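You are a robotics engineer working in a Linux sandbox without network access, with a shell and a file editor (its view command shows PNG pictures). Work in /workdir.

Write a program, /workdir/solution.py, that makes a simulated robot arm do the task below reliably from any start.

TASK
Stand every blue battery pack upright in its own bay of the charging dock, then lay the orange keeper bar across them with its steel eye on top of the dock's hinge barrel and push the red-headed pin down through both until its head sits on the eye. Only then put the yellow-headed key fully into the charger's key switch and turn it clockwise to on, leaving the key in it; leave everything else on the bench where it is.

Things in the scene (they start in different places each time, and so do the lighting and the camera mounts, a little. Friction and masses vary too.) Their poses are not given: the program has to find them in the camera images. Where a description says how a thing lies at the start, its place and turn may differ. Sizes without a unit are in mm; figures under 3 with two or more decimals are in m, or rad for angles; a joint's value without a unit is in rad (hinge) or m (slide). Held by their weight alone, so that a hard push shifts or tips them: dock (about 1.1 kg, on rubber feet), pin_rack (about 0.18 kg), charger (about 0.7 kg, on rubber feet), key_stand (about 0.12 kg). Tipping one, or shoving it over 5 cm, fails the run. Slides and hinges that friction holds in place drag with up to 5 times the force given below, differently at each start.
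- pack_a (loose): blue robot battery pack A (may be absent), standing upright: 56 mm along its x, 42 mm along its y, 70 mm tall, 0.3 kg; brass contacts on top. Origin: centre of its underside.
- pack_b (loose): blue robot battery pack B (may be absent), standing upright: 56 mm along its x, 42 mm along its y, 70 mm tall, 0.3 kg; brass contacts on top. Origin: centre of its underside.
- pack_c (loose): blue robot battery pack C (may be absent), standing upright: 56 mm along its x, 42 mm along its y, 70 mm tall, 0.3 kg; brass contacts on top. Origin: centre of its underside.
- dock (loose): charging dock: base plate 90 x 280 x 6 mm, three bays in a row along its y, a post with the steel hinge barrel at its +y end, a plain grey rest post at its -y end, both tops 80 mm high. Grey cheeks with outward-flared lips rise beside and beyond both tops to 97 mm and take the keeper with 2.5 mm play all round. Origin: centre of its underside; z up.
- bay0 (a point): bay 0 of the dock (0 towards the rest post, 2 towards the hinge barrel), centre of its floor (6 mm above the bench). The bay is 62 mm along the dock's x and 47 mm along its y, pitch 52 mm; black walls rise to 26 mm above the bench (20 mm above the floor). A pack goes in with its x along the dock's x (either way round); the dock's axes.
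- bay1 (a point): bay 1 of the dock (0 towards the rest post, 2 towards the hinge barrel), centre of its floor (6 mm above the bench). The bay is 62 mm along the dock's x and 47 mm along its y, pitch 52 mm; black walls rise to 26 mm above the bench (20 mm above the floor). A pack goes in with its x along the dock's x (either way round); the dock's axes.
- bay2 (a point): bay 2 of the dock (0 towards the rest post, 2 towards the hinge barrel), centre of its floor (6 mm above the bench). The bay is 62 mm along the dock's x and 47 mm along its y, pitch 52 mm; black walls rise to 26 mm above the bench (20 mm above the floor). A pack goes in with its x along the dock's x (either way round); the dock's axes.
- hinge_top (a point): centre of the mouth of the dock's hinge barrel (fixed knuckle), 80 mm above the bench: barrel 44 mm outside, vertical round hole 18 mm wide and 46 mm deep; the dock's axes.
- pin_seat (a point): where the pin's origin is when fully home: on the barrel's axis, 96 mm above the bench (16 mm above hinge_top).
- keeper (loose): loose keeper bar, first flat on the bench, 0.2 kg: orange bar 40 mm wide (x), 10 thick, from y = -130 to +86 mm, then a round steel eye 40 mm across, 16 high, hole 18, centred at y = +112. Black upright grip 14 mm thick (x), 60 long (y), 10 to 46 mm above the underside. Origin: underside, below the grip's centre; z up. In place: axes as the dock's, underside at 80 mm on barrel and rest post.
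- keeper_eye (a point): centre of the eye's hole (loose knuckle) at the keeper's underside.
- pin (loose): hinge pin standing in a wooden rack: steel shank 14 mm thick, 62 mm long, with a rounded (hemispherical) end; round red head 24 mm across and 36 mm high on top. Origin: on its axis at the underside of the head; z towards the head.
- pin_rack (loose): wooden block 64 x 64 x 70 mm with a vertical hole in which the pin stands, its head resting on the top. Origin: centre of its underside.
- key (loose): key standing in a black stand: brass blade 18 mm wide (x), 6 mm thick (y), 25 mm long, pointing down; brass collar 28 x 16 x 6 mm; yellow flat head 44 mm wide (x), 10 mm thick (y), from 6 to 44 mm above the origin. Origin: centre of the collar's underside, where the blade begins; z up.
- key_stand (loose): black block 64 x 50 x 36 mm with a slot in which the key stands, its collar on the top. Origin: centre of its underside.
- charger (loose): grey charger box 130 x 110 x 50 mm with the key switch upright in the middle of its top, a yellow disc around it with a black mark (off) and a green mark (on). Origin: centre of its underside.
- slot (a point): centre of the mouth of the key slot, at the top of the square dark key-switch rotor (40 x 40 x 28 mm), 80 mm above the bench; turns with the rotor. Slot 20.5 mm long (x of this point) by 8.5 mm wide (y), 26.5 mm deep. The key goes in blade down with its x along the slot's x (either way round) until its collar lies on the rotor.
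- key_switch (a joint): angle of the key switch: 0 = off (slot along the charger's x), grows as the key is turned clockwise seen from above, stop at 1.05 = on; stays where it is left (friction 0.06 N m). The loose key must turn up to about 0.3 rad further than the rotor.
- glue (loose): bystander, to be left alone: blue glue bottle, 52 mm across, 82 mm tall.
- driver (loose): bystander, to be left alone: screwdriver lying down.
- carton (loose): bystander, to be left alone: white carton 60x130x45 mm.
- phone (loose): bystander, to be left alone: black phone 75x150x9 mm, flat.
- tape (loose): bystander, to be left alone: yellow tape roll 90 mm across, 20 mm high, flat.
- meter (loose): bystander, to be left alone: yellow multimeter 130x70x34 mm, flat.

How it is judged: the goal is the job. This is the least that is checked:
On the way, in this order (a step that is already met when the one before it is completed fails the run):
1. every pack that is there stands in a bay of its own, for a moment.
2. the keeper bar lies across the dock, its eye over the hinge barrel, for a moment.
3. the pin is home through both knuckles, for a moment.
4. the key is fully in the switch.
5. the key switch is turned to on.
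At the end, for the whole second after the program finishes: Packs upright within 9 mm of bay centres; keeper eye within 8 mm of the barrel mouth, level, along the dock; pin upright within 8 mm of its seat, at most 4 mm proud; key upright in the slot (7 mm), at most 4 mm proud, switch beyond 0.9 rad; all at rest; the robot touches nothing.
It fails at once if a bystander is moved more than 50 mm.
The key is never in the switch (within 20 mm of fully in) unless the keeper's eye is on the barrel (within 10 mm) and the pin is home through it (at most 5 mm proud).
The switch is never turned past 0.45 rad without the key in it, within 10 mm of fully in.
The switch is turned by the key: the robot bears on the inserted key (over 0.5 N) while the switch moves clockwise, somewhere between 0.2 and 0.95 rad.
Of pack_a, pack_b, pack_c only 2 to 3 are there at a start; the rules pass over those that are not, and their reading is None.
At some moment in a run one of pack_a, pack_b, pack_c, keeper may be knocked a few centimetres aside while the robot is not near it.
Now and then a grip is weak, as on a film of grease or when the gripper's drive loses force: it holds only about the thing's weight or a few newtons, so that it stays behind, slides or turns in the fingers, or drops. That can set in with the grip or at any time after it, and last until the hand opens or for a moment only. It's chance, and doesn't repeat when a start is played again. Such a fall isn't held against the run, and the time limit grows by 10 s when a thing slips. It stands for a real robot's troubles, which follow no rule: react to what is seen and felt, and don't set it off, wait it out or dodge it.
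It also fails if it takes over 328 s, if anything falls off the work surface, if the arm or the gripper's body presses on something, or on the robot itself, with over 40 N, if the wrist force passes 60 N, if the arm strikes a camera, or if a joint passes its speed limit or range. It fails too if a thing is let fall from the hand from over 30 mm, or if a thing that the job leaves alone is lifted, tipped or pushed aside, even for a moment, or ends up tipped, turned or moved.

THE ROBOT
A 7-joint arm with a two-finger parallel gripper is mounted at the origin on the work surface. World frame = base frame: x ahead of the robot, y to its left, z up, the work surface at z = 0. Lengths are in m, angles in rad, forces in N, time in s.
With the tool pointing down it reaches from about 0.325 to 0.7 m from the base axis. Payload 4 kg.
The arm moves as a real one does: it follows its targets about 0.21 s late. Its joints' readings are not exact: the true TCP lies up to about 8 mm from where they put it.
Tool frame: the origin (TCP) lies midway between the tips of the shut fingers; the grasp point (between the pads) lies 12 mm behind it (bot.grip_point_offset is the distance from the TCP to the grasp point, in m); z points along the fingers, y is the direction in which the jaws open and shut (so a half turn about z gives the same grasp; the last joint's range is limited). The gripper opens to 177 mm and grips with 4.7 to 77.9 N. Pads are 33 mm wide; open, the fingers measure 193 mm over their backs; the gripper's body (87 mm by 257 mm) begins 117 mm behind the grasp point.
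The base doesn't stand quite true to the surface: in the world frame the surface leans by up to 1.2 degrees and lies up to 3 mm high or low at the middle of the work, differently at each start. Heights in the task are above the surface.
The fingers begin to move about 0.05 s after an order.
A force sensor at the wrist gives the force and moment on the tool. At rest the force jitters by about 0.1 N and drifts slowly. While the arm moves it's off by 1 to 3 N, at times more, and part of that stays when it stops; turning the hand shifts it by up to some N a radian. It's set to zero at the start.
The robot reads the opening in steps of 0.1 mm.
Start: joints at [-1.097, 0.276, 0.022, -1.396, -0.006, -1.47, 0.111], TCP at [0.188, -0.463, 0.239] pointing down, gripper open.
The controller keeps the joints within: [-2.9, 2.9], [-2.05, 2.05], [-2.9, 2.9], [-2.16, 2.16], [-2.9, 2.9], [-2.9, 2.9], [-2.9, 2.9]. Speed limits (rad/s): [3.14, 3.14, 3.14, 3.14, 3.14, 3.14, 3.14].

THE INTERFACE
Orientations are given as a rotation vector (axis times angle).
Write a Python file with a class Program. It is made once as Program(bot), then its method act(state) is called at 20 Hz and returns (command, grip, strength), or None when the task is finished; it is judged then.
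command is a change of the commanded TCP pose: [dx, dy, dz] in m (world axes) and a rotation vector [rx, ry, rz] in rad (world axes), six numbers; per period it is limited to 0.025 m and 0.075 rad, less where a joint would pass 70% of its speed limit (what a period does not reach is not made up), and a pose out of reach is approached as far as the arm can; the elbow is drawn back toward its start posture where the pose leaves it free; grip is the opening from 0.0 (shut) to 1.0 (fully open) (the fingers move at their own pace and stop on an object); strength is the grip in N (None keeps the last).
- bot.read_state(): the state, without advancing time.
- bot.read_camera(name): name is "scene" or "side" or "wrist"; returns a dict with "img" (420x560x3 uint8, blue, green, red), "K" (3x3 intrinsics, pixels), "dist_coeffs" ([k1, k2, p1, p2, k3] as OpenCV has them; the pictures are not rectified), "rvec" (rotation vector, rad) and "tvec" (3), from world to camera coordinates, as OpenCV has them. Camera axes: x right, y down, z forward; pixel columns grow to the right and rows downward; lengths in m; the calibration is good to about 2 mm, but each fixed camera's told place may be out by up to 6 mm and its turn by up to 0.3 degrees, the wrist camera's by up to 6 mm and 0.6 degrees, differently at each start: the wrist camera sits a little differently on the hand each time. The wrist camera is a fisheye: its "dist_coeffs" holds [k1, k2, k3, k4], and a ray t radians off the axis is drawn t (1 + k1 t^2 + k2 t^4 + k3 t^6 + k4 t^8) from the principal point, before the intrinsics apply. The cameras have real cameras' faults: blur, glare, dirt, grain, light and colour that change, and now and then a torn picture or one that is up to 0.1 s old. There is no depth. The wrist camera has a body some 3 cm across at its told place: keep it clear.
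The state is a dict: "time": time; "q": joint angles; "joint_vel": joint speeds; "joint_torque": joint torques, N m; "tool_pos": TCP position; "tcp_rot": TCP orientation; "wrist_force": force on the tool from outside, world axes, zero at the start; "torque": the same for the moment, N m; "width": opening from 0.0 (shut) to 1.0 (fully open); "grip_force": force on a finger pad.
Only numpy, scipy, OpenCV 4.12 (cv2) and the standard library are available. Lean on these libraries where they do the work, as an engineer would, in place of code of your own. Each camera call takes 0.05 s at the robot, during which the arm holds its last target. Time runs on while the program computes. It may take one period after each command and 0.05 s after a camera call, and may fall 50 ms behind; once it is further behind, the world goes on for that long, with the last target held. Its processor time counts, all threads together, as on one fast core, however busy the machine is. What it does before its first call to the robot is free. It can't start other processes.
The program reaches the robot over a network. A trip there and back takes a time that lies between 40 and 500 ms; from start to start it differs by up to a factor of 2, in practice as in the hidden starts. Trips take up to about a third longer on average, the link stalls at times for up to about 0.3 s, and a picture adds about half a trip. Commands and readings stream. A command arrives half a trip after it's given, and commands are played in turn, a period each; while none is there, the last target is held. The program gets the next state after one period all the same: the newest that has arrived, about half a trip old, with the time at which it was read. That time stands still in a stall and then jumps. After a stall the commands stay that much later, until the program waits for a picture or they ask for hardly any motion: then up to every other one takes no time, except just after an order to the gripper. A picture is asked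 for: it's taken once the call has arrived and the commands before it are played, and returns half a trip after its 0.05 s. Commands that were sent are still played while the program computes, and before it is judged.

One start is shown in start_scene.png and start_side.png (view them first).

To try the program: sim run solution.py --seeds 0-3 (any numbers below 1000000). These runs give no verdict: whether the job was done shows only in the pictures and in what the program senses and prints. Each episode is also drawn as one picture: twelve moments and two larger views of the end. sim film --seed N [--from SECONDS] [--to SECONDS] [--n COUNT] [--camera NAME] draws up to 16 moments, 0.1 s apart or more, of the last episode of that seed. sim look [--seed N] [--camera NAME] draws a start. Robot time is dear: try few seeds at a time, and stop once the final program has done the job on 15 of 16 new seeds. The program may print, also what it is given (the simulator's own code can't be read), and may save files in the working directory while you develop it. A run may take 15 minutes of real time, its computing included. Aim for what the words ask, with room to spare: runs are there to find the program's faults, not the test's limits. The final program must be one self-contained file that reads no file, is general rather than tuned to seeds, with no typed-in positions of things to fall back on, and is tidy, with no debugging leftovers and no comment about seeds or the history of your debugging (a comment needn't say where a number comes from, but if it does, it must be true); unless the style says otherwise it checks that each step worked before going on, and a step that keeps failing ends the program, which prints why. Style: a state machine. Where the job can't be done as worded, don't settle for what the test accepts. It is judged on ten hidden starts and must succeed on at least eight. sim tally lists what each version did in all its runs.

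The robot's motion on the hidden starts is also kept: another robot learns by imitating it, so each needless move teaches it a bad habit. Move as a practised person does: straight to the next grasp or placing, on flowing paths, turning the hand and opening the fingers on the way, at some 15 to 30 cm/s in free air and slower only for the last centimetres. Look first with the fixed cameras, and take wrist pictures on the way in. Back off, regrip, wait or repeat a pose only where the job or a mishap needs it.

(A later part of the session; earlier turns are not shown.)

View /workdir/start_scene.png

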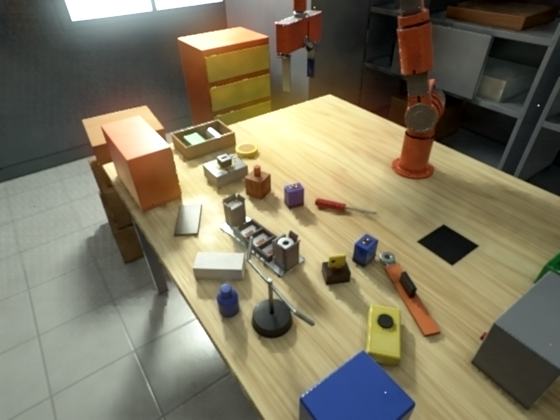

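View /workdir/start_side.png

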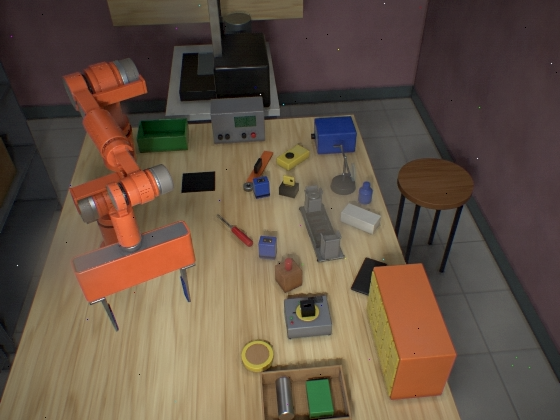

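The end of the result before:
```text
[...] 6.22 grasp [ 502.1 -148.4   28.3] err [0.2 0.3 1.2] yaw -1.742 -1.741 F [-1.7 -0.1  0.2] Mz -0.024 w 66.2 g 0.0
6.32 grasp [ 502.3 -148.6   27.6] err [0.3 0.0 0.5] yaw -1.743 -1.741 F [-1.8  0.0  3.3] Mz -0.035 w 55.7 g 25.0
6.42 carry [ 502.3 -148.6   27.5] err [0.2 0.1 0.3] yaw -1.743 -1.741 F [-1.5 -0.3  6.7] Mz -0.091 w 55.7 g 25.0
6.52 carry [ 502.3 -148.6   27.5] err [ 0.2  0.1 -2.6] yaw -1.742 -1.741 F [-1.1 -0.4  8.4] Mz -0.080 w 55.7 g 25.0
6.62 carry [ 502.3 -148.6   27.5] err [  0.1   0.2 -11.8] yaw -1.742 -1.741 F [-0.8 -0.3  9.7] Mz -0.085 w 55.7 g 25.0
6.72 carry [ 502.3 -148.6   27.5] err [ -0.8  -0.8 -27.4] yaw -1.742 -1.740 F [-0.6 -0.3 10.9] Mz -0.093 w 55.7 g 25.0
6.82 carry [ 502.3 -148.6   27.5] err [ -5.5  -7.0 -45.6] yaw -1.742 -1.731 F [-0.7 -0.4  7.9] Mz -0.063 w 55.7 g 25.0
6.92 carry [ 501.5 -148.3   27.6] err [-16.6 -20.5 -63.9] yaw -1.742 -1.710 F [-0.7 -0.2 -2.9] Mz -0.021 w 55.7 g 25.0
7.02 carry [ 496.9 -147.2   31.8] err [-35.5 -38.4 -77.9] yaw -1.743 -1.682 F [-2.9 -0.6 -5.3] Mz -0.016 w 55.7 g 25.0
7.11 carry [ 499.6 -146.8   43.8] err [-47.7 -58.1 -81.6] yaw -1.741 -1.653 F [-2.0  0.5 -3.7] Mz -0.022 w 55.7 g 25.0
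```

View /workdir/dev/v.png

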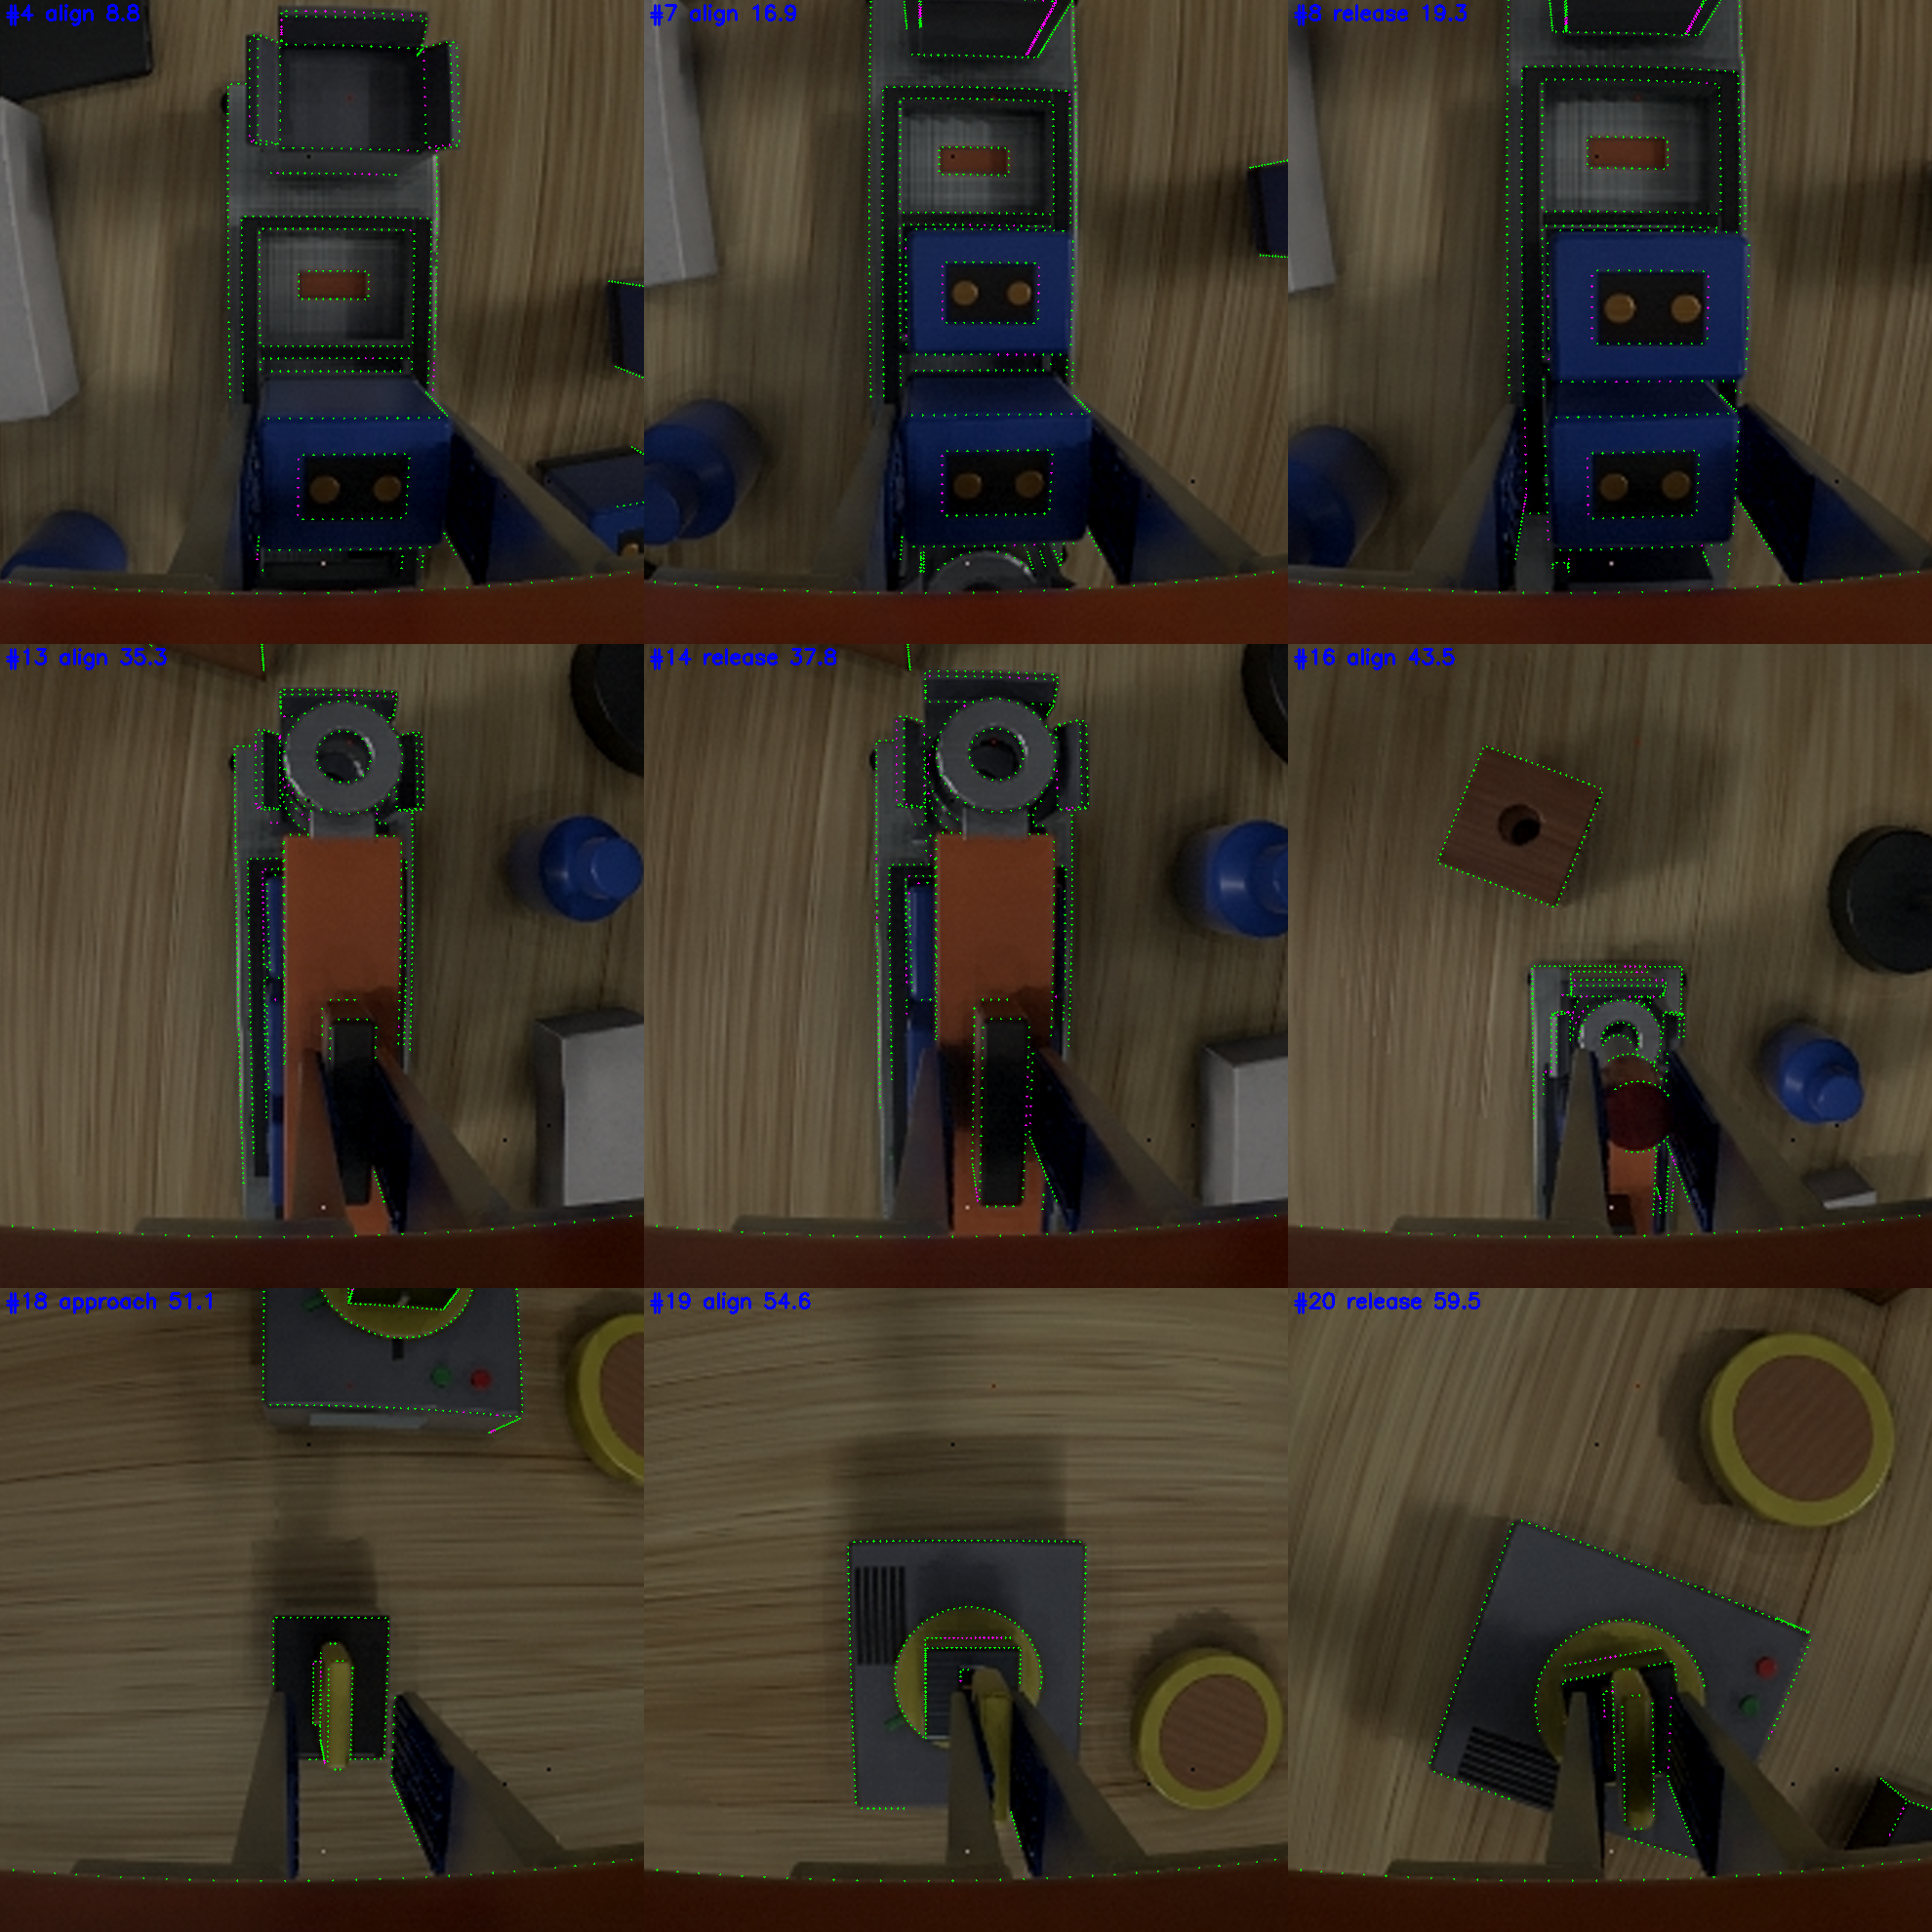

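```bash
cd /workdir/dev; cat > t.py <<'EOF'
from lib import *
exec(open('core.py').read())
d=pickle.load(open('runs/r1.pkl','rb')); L=d['log']
T=np.eye(4)
for (o,a),q in zip(JOINTS,[-1.097, 0.276, 0.022, -1.396, -0.006, -1.47, 0.111]): T=T@pose(o,a*q)
T=T@pose(turn=Z*np.pi); print(T)
S=[]
for s in L[:-1]:
    c=s['cmd'][0]; T=pose(T[:3,3]+c[:3],rotvec(rot(c[3:])@T[:3,:3])); S.append(T)
np.set_printoptions(precision=1,floatmode='fixed')
prev=None
for i,s in enumerate(L[:-1]):
    if s['where']=='insert' or s['where']=='grasp':
        if prev!=s['where']: print(s['where'],s['kind']); k=0
        k+=1
        if k%4==1: print('   ',k,(s['tool_pos']-S[max(i-8,0)][:3,3])*1000,rotvec(rot(s['tcp_rot'])@S[i-8][:3,:3].T)/DEG,s['wrist_force'],s['grip_force'].__round__(1))
    prev=s['where']
EOF
python3 t.py
cat > dims2.py <<'EOF'
from lib import *
exec(open('core.py').read())
V=[]
for sd in sys.argv[2:]:
  for r in pickle.load(open('runs/r%s.pkl'%sd,'rb'))['pics'][3:]:
    if r['name']!='wrist' or 'after' not in r: continue
    T=inverse(r['told']); p=Picture(r['name'],dict(img=r['img'],K=r['K'],dist_coeffs=r['dist'],tvec=T[:3,3],rvec=rotvec(T[:3,:3])),r['state'])
    w=World(); w.take_in(p); a=r['after']
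    p.camera.parent=None; p.camera.local=a['cam']; w.hand.local=a['hand']; w.bench.local=a['bench']
    for k,T,q in a['things']: w.add(k,None,T,np.eye(6)).quality=q
    V.append((w,p))
def ortho(w,p,t,z,R=40):
    Yg,Xg=np.meshgrid(np.arange(-R,R,R/160),np.arange(-R,R,R/160),indexing='ij')
    im=sample(p.image,p.project(apply(inverse(p.camera.pose)@t.pose,np.stack([Xg,-Yg,Xg*0+z],-1)*MM)),cv2.INTER_CUBIC).astype(float)
    return im/np.percentile(im,95)*220
rows=[]
for kind,z,R in (('pack',70,40),('rotor',0,40),('charger',51,80),('key',44,40),('pin',36,40),('keeper',46,40)):
    ims=[ortho(w,p,t,z,R) for w,p in V for t in w.things if t.kind==kind and (t.quality or 0)>.8 and np.linalg.norm((t.pose-p.camera.pose)[:2,3])<.2]
    ims=[np.median(ims,0)]+(ims+[ims[0]*0]*4)[:4]
    for im in ims:
        for u in range(0,320,int(1600/R)):
            for v in range(0,320,int(1600/R)): im[v,max(u-1,0):u+2]=im[max(v-1,0):v+2,u]=(0,255,0)
    rows.append(np.hstack(ims))
cv2.imwrite('v.png',np.clip(np.vstack(rows),0,255).astype(np.uint8))
EOF
python3 dims2.py x 1
```

View /workdir/dev/v.png

```text
[[ 0.3752 -0.927  -0.0001  0.1875]
 [-0.927  -0.3752  0.0003 -0.4635]
 [-0.0003  0.     -1.      0.2383]
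 [ 0.      0.      0.      1.    ]]
grasp pack
    1 [-4.4 -0.6  6.0] [ 0.1 -0.1  0.7] [-0.9  0.1 -0.5] 0.0
    5 [-0.0 -0.7  0.4] [-0.1  0.0 -0.1] [-1.5 -0.2  0.1] 0.0
    9 [ 0.1 -0.6  0.1] [-0.0 -0.0 -0.1] [-1.5 -0.8  0.2] 0.0
    13 [-0.0 -2.8  1.5] [-0.2  0.0 -0.0] [-2.2 -0.3  0.3] 0.0
    17 [2.4 0.7 3.2] [-0.1 -0.2  0.2] [-1.4 -0.3 -0.1] 0.0
    21 [1.1 0.1 0.8] [-0.1 -0.1  0.0] [-0.8 -0.5  0.5] 0.0
    25 [ 0.8 -0.1  2.6] [-0.0 -0.0 -0.0] [-1.5 -0.3  0.2] 0.0
    29 [ 0.2 -0.0  5.2] [-0.0  0.0 -0.0] [-2.3 -0.6 -0.5] 0.0
    33 [-0.0 -0.4  3.0] [-0.0  0.0 -0.0] [-1.6 -0.6 -0.3] 0.0
    37 [ 0.2 -0.8  1.4] [-0.0 -0.0 -0.1] [-1.7 -0.3  4.9] 25.0
insert pack
    1 [0.3 0.3 8.9] [ 0.1 -0.2 -0.0] [ 0.2  0.6 -3.4] 25.0
    5 [ 0.5 -0.4  0.6] [-0.1 -0.0  0.0] [-0.9 -0.1 -3.7] 25.0
    9 [0.3 0.0 0.1] [ 0.0 -0.1  0.0] [-0.4 -0.4 -3.0] 25.0
    13 [ 0.5 -0.1  2.1] [-0.1  0.0 -0.0] [-0.8 -0.7 -3.7] 25.0
    17 [ 0.2 -0.2  1.3] [-0.0  0.0 -0.0] [-0.3  0.1 -3.5] 25.0
    21 [ 0.2 -0.0  0.9] [-0.0 -0.0  0.0] [-0.6 -0.2 -3.3] 25.0
    25 [0.3 0.0 0.6] [-0.0 -0.0  0.0] [-0.8 -0.5 -3.8] 25.0
    29 [0.2 0.0 2.2] [-0.0  0.0  0.0] [-0.6 -0.5 -3.4] 25.0
    33 [0.2 0.0 1.5] [-0.0  0.0  0.0] [-0.4 -0.5 -3.5] 25.0
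grasp pack
    1 [5.9 0.4 2.3] [0.0 0.1 0.0] [-0.5 -0.0  0.0] 0.0
    5 [ 0.2 -0.0  0.2] [-0.0  0.0 -0.0] [-0.1 -0.1  0.2] 0.0
    9 [ 0.2 -0.1 -0.0] [-0.0 -0.0  0.0] [0.0 0.1 0.4] 0.0
    13 [1.4 0.3 3.6] [ 0.0 -0.3 -0.1] [ 0.5 -0.2  0.9] 0.0
    17 [0.8 0.2 6.2] [ 0.0 -0.1 -0.0] [-0.7  0.3  0.1] 0.0
    21 [0.3 0.1 6.2] [-0.0 -0.0  0.0] [ 0.5 -0.2  0.0] 0.0
    25 [0.1 0.0 3.2] [-0.0  0.0  0.0] [-0.3 -0.3 -0.0] 0.0
    29 [0.1 0.0 1.4] [-0.0  0.0  0.0] [-1.9  0.3  6.5] 24.9
insert pack
    1 [-0.2  1.6  7.0] [0.1 0.1 0.1] [-0.8 -0.1 -4.3] 24.9
    5 [0.2 0.1 0.4] [-0.0 -0.0  0.0] [-0.7 -0.2 -3.3] 24.9
    9 [ 0.4 -0.4 -0.0] [-0.0 -0.0 -0.0] [-0.6 -0.4 -3.9] 24.9
    13 [ 0.5 -1.6  2.1] [ 0.0  0.0 -0.1] [-0.6  0.2 -3.3] 24.9
    17 [ 0.2 -0.2  1.5] [-0.0  0.0 -0.0] [-0.7  0.9 -3.5] 24.9
    21 [0.2 0.1 1.0] [-0.0 -0.0  0.0] [-0.4 -0.1 -3.3] 24.9
    25 [0.2 0.1 0.8] [-0.0 -0.0  0.0] [-0.3 -0.5 -3.1] 24.9
    29 [0.3 0.0 1.8] [-0.0 -0.0  0.0] [-0.3 -0.1 -3.0] 24.9
    33 [ 0.1 -0.2  1.6] [-0.0  0.0  0.0] [-0.8 -0.3 -3.1] 24.9
grasp pack
    1 [5.6 2.4 2.2] [-0.1 -0.0 -0.3] [-1.0  0.0 -0.3] 0.0
    5 [ 0.2 -0.5  0.2] [-0.0  0.0 -0.0] [0.2 0.1 0.1] 0.0
    9 [ 0.4 -0.1  0.2] [-0.0 -0.0  0.0] [-0.3 -0.2 -0.0] 0.0
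    13 [0.8 0.2 3.7] [-0.0 -0.3 -0.0] [-0.1  0.4  0.1] 0.0
    17 [0.5 0.7 6.2] [-0.0 -0.1  0.1] [-0.1 -0.5  0.2] 0.0
    21 [0.3 0.5 6.8] [-0.0  0.0  0.1] [0.6 0.7 0.1] 0.0
    25 [0.1 0.1 3.2] [-0.0  0.0  0.0] [ 0.1 -0.0  0.2] 0.0
    29 [0.9 0.1 1.3] [-0.0 -0.1 -0.0] [ 0.3 -0.1  5.1] 25.0
insert pack
    1 [0.4 0.4 7.1] [ 0.0 -0.0 -0.0] [-0.2 -0.8 -5.2] 25.0
    5 [ 0.3 -0.0  0.4] [-0.0 -0.0  0.0] [-0.4 -0.2 -4.1] 25.0
    9 [ 0.3 -0.0  0.0] [-0.0 -0.0  0.0] [-0.1 -0.5 -3.6] 25.0
    13 [0.3 0.1 2.1] [-0.0 -0.0 -0.0] [-0.1 -0.1 -3.9] 25.0
    17 [0.2 0.0 1.5] [-0.0  0.0  0.0] [-1.0 -0.4 -4.4] 25.0
    21 [ 0.2 -0.0  1.0] [-0.0 -0.0  0.0] [-0.1 -0.1 -4.1] 25.0
    25 [ 0.2 -0.0  1.0] [-0.0 -0.0  0.0] [-0.5 -0.6 -4.0] 25.0
    29 [0.3 0.0 1.8] [-0.0 -0.0  0.0] [-1.0 -0.7 -3.6] 25.0
    33 [0.1 0.0 1.7] [-0.0  0.0  0.0] [-0.5 -0.2 -3.7] 25.0
grasp keeper
    1 [ 4.5 -2.5  3.2] [ 0.1 -0.1 -0.7] [ 1.2  2.6 -0.4] 0.0
    5 [-0.0 -0.6  0.3] [-0.0 -0.0  0.0] [1.6 1.7 0.2] 0.0
    9 [-0.4 -0.7 -0.4] [-0.1  0.0  0.0] [1.7 1.9 0.2] 0.0
    13 [1.8 1.2 3.2] [ 0.2 -0.2  0.2] [1.7 2.1 1.1] 0.0
    17 [0.8 0.6 5.6] [ 0.0 -0.1  0.1] [1.4 2.2 0.5] 0.0
    21 [0.2 0.1 5.3] [-0.0  0.0 -0.0] [ 1.8  1.7 -1.1] 0.0
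    25 [0.2 0.1 1.6] [-0.0 -0.0 -0.0] [1.1 1.7 0.2] 0.0
insert keeper
    1 [-4.1 -2.5  0.4] [-0.2 -0.0 -2.2] [-2.8  5.4 -1.1] 35.0
    5 [ 0.2 -0.0  0.2] [-0.0 -0.0  0.0] [-2.8  5.6 -1.4] 35.0
    9 [ 0.1  1.7 -0.0] [0.1 0.0 0.2] [-3.2  5.5 -0.6] 35.0
    13 [-0.7  3.6  2.4] [0.1 0.0 0.3] [-3.3  6.3 -0.9] 35.0
    17 [1.7 0.1 2.7] [ 0.1 -0.2 -0.0] [-3.5  5.5 -1.7] 35.0
    21 [ 0.8 -1.4  1.4] [ 0.0 -0.1 -0.1] [-3.0  5.5 -1.6] 35.0
    25 [0.4 0.1 1.1] [ 0.0 -0.0  0.0] [-3.0  5.6 -1.6] 35.0
    29 [0.2 1.2 1.8] [ 0.0 -0.0  0.1] [-2.8  5.8 -1.2] 35.0
    33 [0.1 0.8 1.4] [0.0 0.0 0.1] [-3.4  5.9  0.1] 35.0
    37 [1.0 0.8 2.1] [ 0.0 -0.1 -0.3] [-3.1  7.3  4.5] 35.0
grasp pin
    1 [ 1.1 -0.4  4.2] [ 0.4 -0.2  0.2] [-4.3  5.9  1.0] 0.0
    5 [ 0.1 -0.6  0.0] [-0.0  0.0 -0.0] [-3.5  5.9  0.3] 0.0
    9 [ 0.2 -0.2 -0.1] [ 0.0  0.0 -0.0] [-3.3  5.7  0.1] 0.0
    13 [1.3 0.0 1.7] [ 0.1 -0.1  0.0] [-3.1  5.7  1.0] 0.0
    17 [0.4 0.1 4.8] [0.0 0.0 0.0] [-3.3  6.2  0.4] 0.0
    21 [ 0.1 -0.0  4.0] [0.0 0.0 0.0] [-2.8  5.5 -0.2] 0.0
    25 [ 0.2 -0.0  1.4] [ 0.0 -0.0  0.0] [-3.8  5.7  2.0] 20.0
insert pin
    1 [-2.6  3.5  0.4] [ 0.0 -0.0  0.2] [-2.9  4.8 -0.5] 20.0
    5 [-0.0  0.7  0.2] [0.0 0.0 0.1] [-2.7  5.7 -0.8] 20.0
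    9 [0.1 0.0 0.7] [0.0 0.0 0.0] [-2.9  5.6 -0.5] 20.0
    13 [0.3 0.9 3.3] [ 0.0 -0.1  0.1] [-3.0  5.8 -0.6] 20.0
    17 [0.4 0.4 1.9] [-0.0 -0.0  0.1] [-2.8  5.9 -1.0] 20.0
    21 [0.3 0.1 1.2] [ 0.0 -0.0  0.0] [-2.8  5.8 -0.9] 20.0
    25 [0.6 0.5 1.1] [ 0.1 -0.1  0.0] [-3.3  6.3 -1.0] 20.0
    29 [0.3 0.2 1.0] [ 0.0 -0.0  0.0] [-2.9  6.1 -0.7] 20.0
    33 [0.3 0.1 1.0] [ 0.0 -0.0  0.0] [-3.2  6.3 -0.7] 20.0
    37 [0.2 0.1 1.1] [ 0.0 -0.0  0.0] [-2.4  6.3 -0.9] 20.0
    41 [0.2 0.1 1.0] [ 0.0 -0.0  0.0] [-3.2  6.2 -0.8] 20.0
    45 [0.2 0.0 0.9] [0.0 0.0 0.0] [-3.0  5.8 -0.6] 20.0
    49 [ 0.4 -0.3  1.8] [ 0.0 -0.0 -0.0] [-3.1  6.5 -0.3] 20.0
    53 [ 0.4 -0.8  3.4] [ 0.0  0.0 -0.1] [-2.3  6.7 -0.6] 20.0
    57 [ 0.4 -0.9  4.1] [ 0.0  0.0 -0.1] [-3.6  6.5 -0.8] 20.0
    61 [ 0.2 -0.7  1.9] [-0.0  0.0 -0.1] [-3.2  6.1 -0.5] 20.0
    65 [ 0.2 -0.5  2.5] [-0.0 -0.0 -0.0] [-3.0  6.2  5.9] 20.0
grasp key
    1 [1.5 3.2 3.3] [-0.1 -0.2  0.8] [0.6 2.3 0.4] 0.0
    5 [ 0.2  0.2 -0.8] [0.1 0.1 0.0] [ 1.4  3.6 -0.1] 0.0
    9 [ 0.3  0.0 -0.5] [ 0.0 -0.0  0.0] [1.5 3.2 0.2] 0.0
    13 [ 0.7 -0.1  2.6] [-0.1 -0.2 -0.0] [1.5 3.9 1.1] 0.0
    17 [ 0.4 -0.5  5.6] [-0.1 -0.1 -0.0] [1.3 3.2 0.5] 0.0
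    21 [-0.2 -0.5  5.2] [-0.1  0.0  0.1] [ 1.4  3.4 -0.5] 0.0
    25 [0.6 0.5 1.5] [ 0.1 -0.1 -0.0] [1.7 3.5 0.0] 0.0
insert key
    1 [-5.9  2.1  0.1] [ 0.0 -0.1  0.1] [ 1.7  3.9 -0.0] 35.0
    5 [-0.0 -0.1  0.2] [-0.0 -0.0 -0.0] [ 1.8  3.4 -0.8] 35.0
    9 [ 0.3 -0.0  0.7] [-0.0 -0.0  0.0] [ 1.6  3.5 -0.8] 35.0
    13 [ 1.0 -0.6  3.2] [-0.0 -0.1 -0.0] [ 1.1  3.7 -0.9] 35.0
    17 [ 0.4 -0.1  2.0] [-0.0 -0.0  0.0] [ 1.4  3.6 -0.6] 35.0
    21 [ 0.3 -0.1  1.1] [-0.0 -0.0  0.0] [ 1.7  3.8 -0.4] 35.0
    25 [ 0.2 -0.0  1.0] [-0.0 -0.0  0.0] [ 1.3  3.2 -0.2] 35.0
    29 [ 0.3 -0.1  1.9] [-0.0 -0.0  0.0] [ 1.6  3.7 -0.5] 35.0
    33 [0.1 0.1 2.7] [ 0.0 -0.0  0.0] [ 1.3  3.4 -0.5] 35.0
    37 [ 0.2 -0.0  2.1] [-0.0 -0.0  0.0] [1.4 4.2 4.6] 35.0
```

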